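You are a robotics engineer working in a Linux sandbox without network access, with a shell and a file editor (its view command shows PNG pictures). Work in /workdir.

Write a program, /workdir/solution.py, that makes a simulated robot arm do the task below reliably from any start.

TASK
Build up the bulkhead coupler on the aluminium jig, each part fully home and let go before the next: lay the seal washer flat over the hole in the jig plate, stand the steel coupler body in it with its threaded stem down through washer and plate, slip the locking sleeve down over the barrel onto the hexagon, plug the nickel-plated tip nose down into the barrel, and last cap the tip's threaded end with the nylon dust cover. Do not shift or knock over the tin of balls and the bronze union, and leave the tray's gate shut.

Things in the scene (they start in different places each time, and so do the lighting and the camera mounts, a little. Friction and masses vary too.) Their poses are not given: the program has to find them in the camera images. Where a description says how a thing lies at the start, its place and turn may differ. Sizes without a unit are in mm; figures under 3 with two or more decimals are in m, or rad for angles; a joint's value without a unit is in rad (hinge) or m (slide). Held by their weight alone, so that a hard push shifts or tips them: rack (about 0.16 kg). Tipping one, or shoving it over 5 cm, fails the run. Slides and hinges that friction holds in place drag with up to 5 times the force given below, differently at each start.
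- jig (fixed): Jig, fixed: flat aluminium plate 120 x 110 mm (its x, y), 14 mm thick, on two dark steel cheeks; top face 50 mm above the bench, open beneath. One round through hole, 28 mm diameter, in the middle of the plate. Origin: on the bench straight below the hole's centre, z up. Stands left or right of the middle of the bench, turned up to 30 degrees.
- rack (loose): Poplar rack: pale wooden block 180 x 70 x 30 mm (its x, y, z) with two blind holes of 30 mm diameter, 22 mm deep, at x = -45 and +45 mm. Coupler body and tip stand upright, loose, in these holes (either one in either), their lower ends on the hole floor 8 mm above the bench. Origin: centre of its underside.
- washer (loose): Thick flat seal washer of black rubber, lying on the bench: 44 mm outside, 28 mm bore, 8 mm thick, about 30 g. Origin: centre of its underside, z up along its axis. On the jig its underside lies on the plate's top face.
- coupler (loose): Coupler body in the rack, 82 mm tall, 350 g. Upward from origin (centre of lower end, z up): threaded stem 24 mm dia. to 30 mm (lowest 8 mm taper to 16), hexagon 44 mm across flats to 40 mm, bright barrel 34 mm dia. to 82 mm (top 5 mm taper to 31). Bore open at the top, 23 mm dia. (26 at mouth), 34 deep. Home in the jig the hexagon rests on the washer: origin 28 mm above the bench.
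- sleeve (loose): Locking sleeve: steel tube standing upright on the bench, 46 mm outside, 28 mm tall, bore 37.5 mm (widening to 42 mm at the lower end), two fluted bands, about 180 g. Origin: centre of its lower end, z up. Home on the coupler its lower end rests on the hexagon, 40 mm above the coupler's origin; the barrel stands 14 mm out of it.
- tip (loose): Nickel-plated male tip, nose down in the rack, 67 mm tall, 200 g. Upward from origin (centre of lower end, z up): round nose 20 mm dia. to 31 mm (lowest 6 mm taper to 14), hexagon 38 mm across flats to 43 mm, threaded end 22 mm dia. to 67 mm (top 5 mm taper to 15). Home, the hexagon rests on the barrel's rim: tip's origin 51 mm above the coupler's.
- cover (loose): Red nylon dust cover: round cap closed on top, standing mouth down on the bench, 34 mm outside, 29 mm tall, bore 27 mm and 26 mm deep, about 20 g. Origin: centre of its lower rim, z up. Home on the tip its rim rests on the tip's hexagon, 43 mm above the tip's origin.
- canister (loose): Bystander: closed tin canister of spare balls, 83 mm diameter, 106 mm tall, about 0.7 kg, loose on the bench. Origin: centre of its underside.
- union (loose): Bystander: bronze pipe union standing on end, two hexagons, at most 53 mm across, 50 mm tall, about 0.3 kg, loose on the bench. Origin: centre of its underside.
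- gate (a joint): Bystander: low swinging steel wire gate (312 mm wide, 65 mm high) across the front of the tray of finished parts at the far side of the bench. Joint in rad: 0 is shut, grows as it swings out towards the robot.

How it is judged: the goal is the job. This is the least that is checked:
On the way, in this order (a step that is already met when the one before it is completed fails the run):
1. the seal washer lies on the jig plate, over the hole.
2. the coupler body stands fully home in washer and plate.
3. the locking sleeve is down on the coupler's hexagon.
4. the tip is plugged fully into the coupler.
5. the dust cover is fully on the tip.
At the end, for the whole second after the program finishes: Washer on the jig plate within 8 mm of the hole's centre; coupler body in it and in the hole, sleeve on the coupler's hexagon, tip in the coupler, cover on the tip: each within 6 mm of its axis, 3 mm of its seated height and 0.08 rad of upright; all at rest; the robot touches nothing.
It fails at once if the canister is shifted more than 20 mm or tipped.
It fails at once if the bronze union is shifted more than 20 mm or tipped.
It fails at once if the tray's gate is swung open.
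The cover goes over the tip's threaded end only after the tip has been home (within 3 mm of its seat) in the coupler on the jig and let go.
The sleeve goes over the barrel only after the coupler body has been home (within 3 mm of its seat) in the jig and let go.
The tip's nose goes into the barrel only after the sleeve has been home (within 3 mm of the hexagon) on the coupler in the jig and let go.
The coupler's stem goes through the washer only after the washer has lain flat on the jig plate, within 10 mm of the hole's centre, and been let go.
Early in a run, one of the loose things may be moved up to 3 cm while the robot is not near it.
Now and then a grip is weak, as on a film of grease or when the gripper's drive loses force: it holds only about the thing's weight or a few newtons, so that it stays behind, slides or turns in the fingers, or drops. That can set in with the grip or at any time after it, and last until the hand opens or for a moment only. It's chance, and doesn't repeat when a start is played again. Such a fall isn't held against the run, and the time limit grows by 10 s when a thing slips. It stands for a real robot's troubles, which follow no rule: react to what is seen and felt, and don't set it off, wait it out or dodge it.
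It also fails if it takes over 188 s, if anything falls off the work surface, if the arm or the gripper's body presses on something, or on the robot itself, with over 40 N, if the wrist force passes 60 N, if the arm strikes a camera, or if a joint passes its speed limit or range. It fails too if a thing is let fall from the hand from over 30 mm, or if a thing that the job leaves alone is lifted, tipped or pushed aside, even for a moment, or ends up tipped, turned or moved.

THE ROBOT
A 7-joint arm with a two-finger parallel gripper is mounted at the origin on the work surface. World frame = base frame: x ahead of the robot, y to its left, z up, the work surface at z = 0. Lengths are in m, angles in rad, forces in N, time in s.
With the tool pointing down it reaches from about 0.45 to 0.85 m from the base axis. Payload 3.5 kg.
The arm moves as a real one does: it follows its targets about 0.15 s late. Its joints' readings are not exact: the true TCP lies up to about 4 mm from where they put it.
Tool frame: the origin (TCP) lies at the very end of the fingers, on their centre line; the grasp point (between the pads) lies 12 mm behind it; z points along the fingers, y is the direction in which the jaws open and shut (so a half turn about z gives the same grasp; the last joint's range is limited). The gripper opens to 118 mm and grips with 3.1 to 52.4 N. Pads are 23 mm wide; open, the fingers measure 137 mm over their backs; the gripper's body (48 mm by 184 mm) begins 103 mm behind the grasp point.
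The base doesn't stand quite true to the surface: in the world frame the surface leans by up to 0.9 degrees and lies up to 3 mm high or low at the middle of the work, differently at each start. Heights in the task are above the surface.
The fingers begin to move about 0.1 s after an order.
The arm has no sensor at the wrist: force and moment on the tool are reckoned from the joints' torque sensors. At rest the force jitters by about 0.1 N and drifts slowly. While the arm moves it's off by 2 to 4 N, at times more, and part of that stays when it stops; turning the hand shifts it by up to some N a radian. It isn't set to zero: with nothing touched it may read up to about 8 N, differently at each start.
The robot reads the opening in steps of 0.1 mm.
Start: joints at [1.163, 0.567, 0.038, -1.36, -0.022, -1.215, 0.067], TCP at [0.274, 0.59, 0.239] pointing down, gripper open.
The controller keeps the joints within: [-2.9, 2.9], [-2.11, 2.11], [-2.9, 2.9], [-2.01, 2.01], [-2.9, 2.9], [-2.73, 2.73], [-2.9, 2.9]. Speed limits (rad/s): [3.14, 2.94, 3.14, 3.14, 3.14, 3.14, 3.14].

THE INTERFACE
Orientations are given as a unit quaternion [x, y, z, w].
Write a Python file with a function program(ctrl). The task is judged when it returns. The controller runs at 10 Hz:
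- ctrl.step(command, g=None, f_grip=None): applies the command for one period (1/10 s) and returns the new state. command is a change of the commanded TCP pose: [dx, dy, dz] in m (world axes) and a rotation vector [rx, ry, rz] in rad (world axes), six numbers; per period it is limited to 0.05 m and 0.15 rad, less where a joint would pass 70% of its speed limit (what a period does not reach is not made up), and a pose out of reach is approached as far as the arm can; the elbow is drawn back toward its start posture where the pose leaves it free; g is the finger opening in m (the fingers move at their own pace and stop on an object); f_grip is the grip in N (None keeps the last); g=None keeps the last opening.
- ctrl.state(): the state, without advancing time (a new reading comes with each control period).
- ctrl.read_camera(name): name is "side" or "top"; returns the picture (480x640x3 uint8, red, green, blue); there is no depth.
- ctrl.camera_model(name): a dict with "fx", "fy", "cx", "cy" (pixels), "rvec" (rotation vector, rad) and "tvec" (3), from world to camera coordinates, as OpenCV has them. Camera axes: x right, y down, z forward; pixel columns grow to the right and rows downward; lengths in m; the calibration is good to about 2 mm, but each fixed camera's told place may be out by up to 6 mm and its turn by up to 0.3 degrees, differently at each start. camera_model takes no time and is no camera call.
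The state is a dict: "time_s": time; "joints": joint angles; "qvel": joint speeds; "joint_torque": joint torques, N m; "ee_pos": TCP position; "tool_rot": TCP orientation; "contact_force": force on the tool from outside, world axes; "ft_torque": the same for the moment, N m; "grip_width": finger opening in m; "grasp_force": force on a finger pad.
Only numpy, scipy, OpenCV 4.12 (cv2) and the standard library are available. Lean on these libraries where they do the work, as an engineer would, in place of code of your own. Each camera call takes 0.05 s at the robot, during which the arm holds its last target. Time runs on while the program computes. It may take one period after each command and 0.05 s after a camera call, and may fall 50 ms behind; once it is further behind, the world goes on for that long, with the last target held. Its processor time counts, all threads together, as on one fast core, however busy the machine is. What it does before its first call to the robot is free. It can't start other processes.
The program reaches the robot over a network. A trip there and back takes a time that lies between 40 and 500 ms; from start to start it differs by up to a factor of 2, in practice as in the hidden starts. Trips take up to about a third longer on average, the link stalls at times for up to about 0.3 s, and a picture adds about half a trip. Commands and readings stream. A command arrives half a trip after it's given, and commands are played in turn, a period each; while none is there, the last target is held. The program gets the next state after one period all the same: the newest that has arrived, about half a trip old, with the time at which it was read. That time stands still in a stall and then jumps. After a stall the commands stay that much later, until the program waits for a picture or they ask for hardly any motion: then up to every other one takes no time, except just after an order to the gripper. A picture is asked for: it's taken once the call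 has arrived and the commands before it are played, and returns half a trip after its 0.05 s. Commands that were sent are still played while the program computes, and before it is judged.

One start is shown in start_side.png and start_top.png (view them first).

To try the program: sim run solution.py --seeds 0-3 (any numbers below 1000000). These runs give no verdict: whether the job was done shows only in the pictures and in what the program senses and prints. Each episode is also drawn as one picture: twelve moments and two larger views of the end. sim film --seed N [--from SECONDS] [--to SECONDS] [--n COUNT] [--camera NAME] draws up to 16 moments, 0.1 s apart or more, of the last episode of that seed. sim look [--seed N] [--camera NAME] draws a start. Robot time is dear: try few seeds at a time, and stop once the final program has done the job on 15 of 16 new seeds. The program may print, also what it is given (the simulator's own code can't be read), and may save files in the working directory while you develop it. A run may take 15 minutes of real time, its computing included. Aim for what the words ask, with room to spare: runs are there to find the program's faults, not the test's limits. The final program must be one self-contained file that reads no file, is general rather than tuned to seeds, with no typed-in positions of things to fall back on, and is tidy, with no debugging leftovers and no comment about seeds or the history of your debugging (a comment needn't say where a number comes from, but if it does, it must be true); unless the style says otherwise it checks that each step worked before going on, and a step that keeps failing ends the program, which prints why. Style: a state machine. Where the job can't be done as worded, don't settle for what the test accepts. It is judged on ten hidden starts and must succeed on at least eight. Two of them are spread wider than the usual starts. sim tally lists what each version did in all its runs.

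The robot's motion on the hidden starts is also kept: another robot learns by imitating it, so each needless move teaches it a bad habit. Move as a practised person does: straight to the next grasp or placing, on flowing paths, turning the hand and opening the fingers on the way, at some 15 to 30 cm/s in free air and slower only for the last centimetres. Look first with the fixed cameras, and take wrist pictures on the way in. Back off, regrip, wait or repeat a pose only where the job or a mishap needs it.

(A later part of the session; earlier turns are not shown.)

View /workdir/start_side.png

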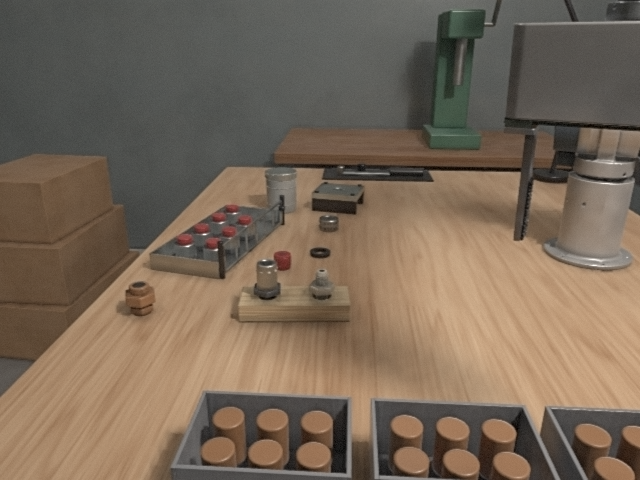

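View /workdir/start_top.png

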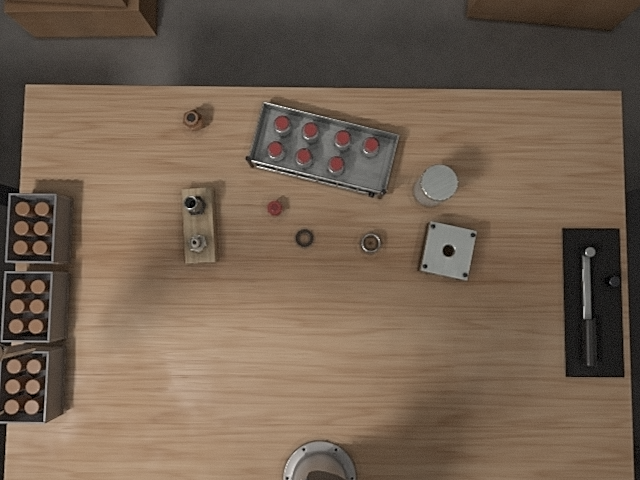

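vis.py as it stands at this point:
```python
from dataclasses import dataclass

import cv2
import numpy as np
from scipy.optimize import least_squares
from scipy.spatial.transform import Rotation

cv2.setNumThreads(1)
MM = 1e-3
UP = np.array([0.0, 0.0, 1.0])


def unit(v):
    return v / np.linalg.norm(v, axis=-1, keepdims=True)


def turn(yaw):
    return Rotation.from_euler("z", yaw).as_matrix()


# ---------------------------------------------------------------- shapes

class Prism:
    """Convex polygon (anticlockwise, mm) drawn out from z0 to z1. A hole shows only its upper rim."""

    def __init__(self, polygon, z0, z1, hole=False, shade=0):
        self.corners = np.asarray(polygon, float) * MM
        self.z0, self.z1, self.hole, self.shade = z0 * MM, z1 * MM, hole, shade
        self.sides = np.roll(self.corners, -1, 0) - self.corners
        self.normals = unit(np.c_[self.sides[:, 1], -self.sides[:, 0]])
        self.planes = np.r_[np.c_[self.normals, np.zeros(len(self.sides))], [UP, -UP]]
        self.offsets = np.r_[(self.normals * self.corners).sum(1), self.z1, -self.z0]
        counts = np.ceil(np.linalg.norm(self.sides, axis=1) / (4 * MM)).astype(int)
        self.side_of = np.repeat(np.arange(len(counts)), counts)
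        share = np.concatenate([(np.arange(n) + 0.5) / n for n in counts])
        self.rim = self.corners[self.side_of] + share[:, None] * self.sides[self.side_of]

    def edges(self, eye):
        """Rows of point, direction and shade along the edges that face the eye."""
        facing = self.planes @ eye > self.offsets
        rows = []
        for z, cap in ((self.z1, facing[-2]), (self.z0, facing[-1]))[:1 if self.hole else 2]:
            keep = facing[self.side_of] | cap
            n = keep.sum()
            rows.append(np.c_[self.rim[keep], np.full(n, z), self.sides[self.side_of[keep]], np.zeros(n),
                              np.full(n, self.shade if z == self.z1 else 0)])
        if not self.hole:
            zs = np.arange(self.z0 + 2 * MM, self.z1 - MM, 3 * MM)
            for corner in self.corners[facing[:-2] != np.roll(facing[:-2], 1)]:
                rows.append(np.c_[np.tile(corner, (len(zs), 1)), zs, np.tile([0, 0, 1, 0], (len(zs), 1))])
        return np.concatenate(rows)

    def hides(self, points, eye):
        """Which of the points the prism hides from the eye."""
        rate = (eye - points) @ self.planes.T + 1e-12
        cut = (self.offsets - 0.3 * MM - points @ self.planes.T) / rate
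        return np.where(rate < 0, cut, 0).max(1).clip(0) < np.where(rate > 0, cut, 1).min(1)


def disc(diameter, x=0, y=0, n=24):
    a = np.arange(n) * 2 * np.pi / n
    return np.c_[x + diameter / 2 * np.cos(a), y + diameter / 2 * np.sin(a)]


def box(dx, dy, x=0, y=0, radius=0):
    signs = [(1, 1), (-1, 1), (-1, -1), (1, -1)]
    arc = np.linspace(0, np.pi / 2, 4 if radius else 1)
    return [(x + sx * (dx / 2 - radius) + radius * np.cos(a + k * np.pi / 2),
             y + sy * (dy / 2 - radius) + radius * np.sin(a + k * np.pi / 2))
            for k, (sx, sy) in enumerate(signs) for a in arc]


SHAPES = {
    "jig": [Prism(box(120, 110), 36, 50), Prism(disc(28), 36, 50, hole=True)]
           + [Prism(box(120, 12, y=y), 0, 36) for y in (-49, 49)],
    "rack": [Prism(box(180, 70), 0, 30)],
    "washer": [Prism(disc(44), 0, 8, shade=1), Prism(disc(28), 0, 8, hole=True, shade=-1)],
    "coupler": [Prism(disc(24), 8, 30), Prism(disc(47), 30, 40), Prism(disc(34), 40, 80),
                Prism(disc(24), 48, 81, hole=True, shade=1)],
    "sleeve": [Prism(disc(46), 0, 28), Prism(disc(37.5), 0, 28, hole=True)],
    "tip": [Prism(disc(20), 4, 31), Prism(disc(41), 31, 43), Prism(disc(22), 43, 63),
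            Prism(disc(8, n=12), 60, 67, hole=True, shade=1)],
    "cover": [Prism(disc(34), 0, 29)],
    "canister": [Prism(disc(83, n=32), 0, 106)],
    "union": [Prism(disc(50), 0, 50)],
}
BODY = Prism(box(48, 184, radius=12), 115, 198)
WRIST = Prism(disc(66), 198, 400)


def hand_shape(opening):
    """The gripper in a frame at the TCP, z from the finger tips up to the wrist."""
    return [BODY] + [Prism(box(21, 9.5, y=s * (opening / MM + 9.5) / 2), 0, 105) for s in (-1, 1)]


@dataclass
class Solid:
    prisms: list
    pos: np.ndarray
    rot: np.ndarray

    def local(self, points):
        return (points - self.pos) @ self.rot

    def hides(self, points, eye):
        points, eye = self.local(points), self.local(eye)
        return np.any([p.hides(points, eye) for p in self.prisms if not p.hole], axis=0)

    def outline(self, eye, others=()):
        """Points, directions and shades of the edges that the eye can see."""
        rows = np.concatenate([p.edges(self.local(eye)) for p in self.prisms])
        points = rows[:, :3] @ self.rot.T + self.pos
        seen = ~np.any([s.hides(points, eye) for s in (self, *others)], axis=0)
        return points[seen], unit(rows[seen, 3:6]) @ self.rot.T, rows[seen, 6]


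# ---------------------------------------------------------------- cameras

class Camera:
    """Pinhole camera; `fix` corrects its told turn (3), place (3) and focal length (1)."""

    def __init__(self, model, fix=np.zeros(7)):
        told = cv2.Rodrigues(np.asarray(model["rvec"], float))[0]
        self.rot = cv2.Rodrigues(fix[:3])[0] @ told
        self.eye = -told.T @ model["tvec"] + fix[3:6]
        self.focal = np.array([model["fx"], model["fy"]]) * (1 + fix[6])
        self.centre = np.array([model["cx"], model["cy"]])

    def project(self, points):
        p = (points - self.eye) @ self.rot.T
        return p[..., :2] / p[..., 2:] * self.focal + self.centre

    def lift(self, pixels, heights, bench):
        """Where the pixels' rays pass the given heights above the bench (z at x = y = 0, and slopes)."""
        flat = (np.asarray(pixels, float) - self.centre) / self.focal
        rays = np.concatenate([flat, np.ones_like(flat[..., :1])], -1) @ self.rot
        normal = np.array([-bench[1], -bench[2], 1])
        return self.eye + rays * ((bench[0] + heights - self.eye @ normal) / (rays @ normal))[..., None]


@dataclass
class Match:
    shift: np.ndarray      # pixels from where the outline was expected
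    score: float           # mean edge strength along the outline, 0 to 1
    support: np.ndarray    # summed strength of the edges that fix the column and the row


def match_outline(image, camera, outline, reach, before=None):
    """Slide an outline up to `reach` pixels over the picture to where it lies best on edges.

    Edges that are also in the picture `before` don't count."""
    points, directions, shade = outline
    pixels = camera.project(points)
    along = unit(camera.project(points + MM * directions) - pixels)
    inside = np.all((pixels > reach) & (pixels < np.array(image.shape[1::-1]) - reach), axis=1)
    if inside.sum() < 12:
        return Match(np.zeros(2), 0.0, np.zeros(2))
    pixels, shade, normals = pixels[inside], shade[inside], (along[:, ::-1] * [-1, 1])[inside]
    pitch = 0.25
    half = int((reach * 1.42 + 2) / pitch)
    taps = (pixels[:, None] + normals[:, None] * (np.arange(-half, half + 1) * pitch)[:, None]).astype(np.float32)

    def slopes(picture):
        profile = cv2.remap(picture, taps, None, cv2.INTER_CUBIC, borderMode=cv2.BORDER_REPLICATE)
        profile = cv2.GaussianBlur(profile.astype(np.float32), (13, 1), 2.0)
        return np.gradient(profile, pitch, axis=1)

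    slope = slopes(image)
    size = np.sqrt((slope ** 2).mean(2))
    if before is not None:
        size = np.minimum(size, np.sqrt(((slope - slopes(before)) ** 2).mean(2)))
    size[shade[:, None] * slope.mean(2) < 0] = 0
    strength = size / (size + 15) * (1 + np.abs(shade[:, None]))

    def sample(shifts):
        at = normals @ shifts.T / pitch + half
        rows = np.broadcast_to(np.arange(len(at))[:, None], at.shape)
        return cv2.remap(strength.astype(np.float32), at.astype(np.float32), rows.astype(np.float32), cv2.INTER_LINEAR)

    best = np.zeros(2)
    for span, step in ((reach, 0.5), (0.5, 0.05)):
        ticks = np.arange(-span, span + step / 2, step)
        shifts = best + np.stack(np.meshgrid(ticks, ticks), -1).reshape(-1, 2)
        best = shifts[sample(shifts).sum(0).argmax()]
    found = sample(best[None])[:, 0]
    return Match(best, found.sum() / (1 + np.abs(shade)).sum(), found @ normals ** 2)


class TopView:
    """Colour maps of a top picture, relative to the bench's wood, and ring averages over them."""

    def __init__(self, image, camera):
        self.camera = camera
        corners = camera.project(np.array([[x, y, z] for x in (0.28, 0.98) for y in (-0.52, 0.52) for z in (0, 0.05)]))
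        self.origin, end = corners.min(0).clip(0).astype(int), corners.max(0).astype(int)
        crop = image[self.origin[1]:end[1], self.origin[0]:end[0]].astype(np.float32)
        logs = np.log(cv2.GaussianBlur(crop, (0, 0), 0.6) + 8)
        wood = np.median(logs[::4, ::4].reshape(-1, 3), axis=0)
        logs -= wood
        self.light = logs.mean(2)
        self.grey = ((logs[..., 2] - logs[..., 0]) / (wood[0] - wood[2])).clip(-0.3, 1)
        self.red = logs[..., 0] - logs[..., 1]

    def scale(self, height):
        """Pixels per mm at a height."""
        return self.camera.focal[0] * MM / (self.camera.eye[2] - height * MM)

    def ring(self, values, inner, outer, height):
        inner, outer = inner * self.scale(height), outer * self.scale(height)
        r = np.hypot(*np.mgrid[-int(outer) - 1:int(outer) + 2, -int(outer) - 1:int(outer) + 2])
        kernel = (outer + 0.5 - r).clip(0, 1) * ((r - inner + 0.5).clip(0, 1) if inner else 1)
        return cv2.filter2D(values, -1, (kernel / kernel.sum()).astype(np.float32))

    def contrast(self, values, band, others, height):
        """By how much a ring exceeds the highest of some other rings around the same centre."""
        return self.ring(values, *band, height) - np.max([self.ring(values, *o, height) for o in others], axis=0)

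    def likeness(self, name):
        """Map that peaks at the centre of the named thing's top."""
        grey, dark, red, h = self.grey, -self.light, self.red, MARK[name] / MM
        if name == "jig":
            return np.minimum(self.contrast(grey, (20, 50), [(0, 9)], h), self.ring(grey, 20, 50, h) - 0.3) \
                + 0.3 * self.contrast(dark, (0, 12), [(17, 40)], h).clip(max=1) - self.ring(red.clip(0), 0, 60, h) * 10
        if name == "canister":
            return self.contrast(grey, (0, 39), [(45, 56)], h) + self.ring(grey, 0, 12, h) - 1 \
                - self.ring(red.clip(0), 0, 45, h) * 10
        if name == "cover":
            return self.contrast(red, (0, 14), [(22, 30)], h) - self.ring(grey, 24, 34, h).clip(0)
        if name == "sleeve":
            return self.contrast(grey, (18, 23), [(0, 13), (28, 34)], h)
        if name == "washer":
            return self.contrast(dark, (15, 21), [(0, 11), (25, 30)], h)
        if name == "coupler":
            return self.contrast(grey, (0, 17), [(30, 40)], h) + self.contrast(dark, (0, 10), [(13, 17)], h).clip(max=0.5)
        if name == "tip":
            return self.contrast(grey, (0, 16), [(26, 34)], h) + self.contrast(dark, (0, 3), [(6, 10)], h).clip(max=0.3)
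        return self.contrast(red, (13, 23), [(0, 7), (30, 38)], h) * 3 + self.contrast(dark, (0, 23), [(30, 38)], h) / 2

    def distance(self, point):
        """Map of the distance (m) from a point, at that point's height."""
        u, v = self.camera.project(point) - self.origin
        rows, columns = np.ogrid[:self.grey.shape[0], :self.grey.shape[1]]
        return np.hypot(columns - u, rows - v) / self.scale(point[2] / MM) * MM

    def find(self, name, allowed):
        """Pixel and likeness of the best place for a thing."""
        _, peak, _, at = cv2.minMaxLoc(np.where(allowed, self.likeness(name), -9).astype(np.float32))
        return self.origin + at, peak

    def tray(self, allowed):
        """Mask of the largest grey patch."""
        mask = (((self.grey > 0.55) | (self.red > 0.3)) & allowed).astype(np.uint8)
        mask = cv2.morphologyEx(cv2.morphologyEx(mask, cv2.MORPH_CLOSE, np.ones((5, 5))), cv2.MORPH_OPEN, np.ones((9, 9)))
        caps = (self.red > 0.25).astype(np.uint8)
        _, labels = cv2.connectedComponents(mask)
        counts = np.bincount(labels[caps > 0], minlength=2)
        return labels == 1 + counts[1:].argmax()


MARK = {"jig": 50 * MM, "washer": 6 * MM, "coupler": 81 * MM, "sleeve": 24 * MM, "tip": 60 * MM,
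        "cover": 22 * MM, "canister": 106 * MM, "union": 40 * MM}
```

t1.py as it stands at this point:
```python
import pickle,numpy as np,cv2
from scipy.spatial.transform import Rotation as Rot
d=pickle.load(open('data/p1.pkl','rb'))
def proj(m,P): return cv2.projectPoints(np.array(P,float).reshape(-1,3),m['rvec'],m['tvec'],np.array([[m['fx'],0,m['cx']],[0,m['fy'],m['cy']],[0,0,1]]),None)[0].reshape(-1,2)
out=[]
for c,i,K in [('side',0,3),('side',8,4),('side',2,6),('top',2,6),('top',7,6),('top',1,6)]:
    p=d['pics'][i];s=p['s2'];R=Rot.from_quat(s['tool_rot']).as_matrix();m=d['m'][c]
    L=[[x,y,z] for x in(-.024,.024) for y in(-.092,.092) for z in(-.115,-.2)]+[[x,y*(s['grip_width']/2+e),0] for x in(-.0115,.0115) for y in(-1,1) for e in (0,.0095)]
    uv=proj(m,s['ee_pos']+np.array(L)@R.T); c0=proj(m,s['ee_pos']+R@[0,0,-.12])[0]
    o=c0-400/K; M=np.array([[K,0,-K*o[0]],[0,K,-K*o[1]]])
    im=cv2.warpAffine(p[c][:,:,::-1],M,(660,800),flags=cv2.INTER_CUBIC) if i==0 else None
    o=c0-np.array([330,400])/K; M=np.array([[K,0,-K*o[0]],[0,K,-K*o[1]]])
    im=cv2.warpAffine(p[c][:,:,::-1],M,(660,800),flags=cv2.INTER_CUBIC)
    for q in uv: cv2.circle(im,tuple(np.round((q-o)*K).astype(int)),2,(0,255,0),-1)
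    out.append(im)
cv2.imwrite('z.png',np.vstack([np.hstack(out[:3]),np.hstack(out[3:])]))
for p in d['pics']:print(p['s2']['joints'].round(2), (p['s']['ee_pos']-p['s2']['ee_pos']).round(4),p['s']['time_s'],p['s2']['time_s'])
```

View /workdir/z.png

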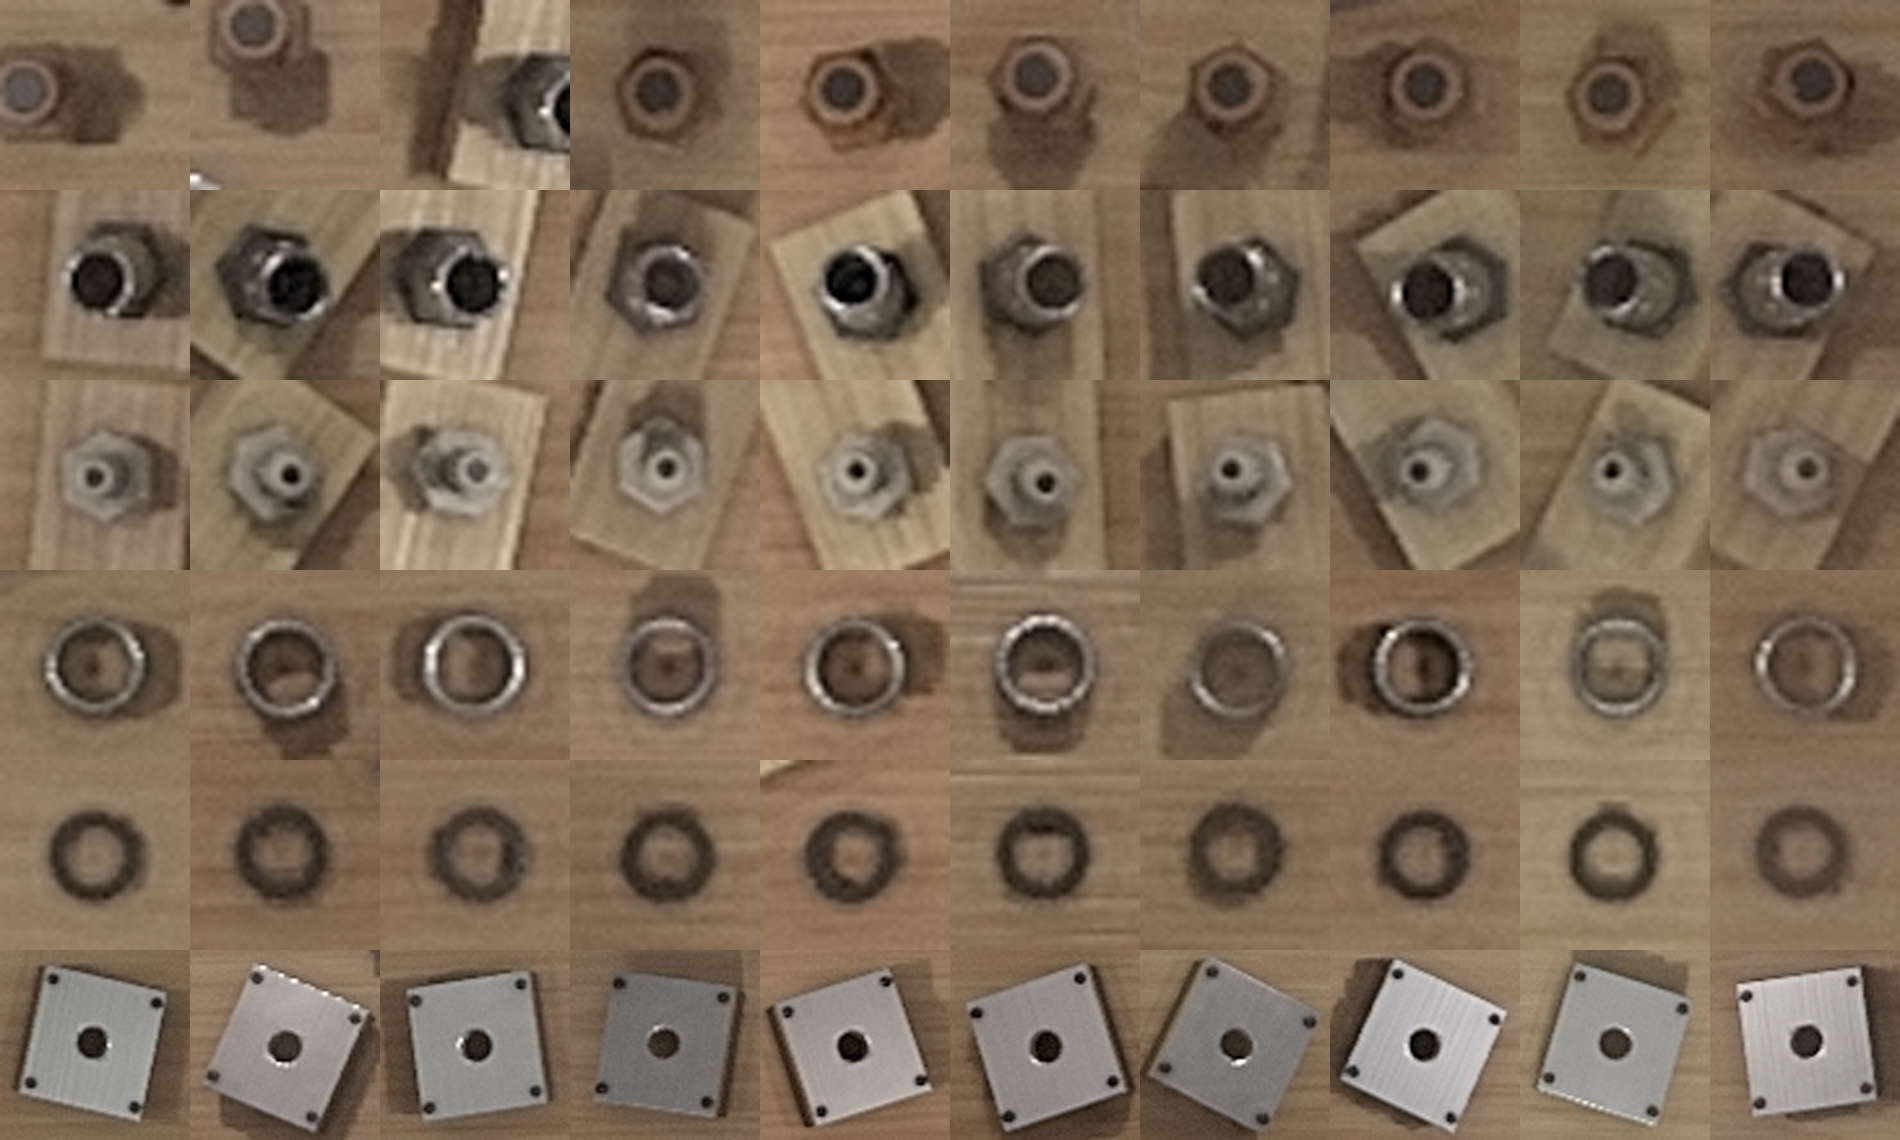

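```bash
cd /workdir; python3 - <<'E'
s=open('vis.py').read()
s=s.replace("return self.contrast(red, (13, 23), [(0, 7), (30, 38)], h) * 3 + self.contrast(dark, (0, 23), [(30, 38)], h) / 2","return self.contrast(grey, (0, 8), [(13, 23)], h) + 3 * self.contrast(red, (13, 23), [(30, 38)], h)")
s=s.replace('"union": 40 * MM','"union": 50 * MM')
open('vis.py','w').write(s)
E
cat > t4.py <<'E'
from vis import *
import pickle,time
np.set_printoptions(precision=2,suppress=True,linewidth=200)
d=pickle.load(open('data/p1.pkl','rb'))
FL=np.diag([1,-1,-1.])
def draw(im,cam,ol,sh,K,sz=(480,480)):
    uv=cam.project(ol[0])+sh;c0=(uv.min(0)+uv.max(0))/2;o=c0-np.array(sz)/2/K
    z=cv2.warpAffine(im[:,:,::-1],np.array([[K,0,-K*o[0]],[0,K,-K*o[1]]]),sz,flags=cv2.INTER_CUBIC)
    for q in uv: cv2.circle(z,tuple(np.round((q-o)*K).astype(int)),1,(0,255,0),-1)
    return z
if __name__=='__main__':
  out=[]
  for c in('side','top'):
    cam=Camera(d['m'][c])
    for p in d['pics'][1:]:
        s=p['s2'];R=Rotation.from_quat(s['tool_rot']).as_matrix()@FL
        ol=Solid(hand_shape(s['grip_width']),s['ee_pos'],R).outline(cam.eye,[Solid([WRIST],s['ee_pos'],R)])
        t=time.process_time();m=match_outline(p[c],cam,ol,9,d['pics'][0][c]);print(c,m,len(ol[0]),time.process_time()-t)
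        out.append(draw(p[c],cam,ol,m.shift,3.3))
  cv2.imwrite('z.png',np.vstack([np.hstack(out[i*4:i*4+4]) for i in range(4)]))
E
python3 t4.py;python3 t3.py|tail -1
```

View /workdir/z1.png

```text
side Match(shift=array([ 0.5, -0.8]), score=np.float64(0.4370556525464328), support=array([94.61, 21.21])) 265 0.014245730000000068
side Match(shift=array([ 0.5, -0.7]), score=np.float64(0.4460733785257711), support=array([91.96, 79.78])) 385 0.05903833000000014
side Match(shift=array([-0. ,  0.5]), score=np.float64(0.3543770710627238), support=array([55.92, 80.16])) 384 0.0603593899999999
side Match(shift=array([-0., -1.]), score=np.float64(0.2739749830596301), support=array([51.73, 28.82])) 294 0.046591629999999995
side Match(shift=array([-0.25, -0.  ]), score=np.float64(0.38633512903432377), support=array([70.07, 47.76])) 305 0.048746500000000026
side Match(shift=array([ 0.1 , -0.75]), score=np.float64(0.3943870257134218), support=array([73.94, 20.32])) 239 0.043140610000000024
side Match(shift=array([ 0.05, -0.5 ]), score=np.float64(0.44917486588369887), support=array([94.33, 75.9 ])) 379 0.06153525000000015
side Match(shift=array([ 1.  , -0.95]), score=np.float64(0.40059312794306506), support=array([78.76, 67.45])) 365 0.03709085000000001
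top Match(shift=array([ 0.5 , -2.25]), score=np.float64(0.3508926069880106), support=array([ 9.88, 19.24])) 83 0.002827460000000004
top Match(shift=array([ 0.7, -2.7]), score=np.float64(0.4185449553699028), support=array([24.58,  9.74])) 82 0.010623540000000098
top Match(shift=array([0.85, 1.8 ]), score=np.float64(0.22706237094092915), support=array([31.57, 27.92])) 262 0.025637300000000085
top Match(shift=array([ 1.15, -2.5 ]), score=np.float64(0.315123987197876), support=array([ 9.4 , 41.02])) 160 0.012895249999999914
top Match(shift=array([ 0.45, -2.75]), score=np.float64(0.26278649755271083), support=array([29.02, 36.42])) 249 0.025456470000000175
top Match(shift=array([-3.5 , -2.95]), score=np.float64(0.4458392724058682), support=array([16.46, 42.84])) 133 0.012553409999999987
top Match(shift=array([-2.35, -2.95]), score=np.float64(0.5428750174386161), support=array([62.12, 82.29])) 266 0.0296077899999998
top Match(shift=array([-1.45, -2.5 ]), score=np.float64(0.5291083284126695), support=array([63.56, 72.95])) 258 0.016548359999999818
union [0.45 0.46 0.46 0.65 0.81] [21 41 79] [ 0.56 -0.35] [0.86 0.35]
```

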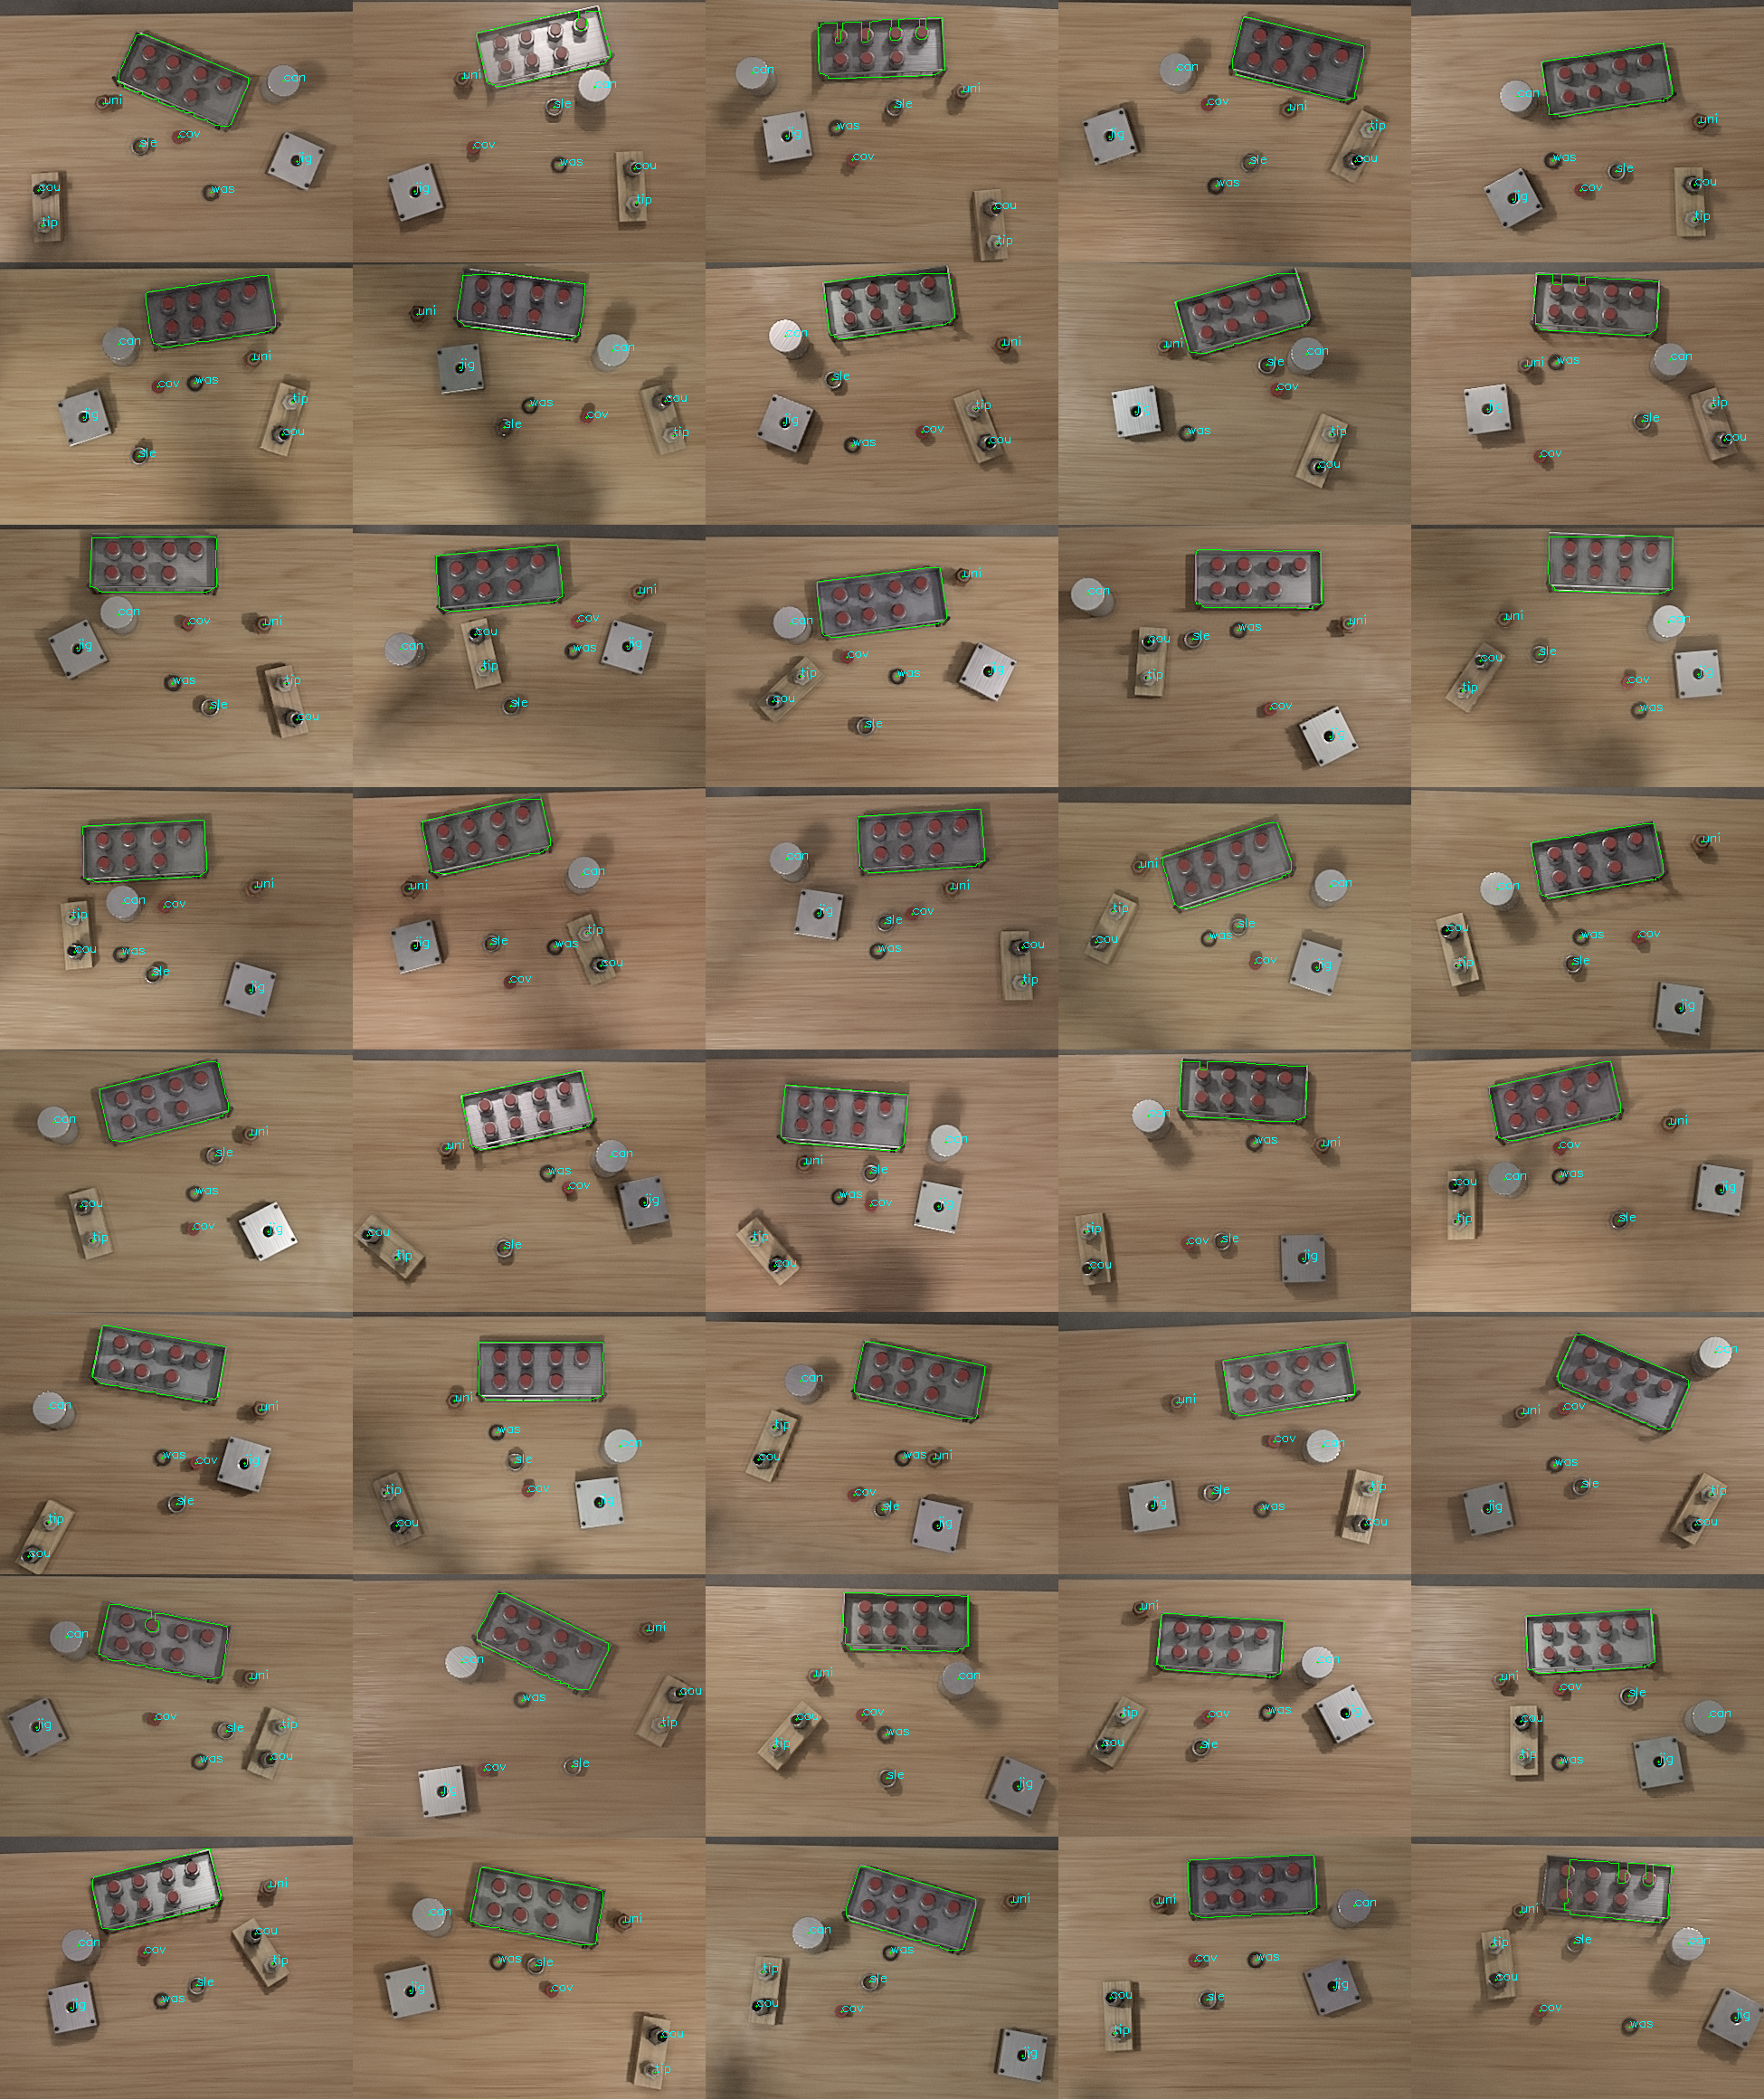

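```bash
cd /workdir; python3 t4.py >/dev/null; cp z.png z0.png; cat > t5.py <<'E'
from t4 import *
import matplotlib
E
cat > t5.py <<'E'
from t4 import *
cam=Camera(d['m']['side'])
# rectify the near face plane of the hand
out=[]
for i,xf in ((0,0.024),(0,0.0115),(8,0.024),(8,0.0115),(7,0.024),(7,0.0115)):
    p=d['pics'][i];s=p['s2'];R=Rotation.from_quat(s['tool_rot']).as_matrix()@FL
    sg=np.sign((cam.eye-s['ee_pos'])@R[:,0])
    Y,Z=np.meshgrid(np.arange(-110,110,.25),np.arange(215,-15,-.25))
    P=np.stack([np.full(Y.shape,sg*xf),Y*MM,Z*MM],-1)@R.T+s['ee_pos']
    im=cv2.remap(p['side'][:,:,::-1].copy(),cam.project(P).astype(np.float32),None,cv2.INTER_CUBIC)
    for z in range(-10,215,5): cv2.line(im,(0,(215-z)*4),(15 if z%50 else 40,(215-z)*4),(0,255,0))
    for z in (0,115,198): im[(215-z)*4,::8]=(0,255,255)
    for y in (-92,92,s['grip_width']*500,-s['grip_width']*500): im[::8,int((y+110)*4)]=(0,255,255)
    out.append(im)
cv2.imwrite('z.png',np.vstack([np.hstack(out[0:2]),np.hstack(out[2:4])]))
E
python3 t5.py
```

View /workdir/z.png

View /workdir/z0.png

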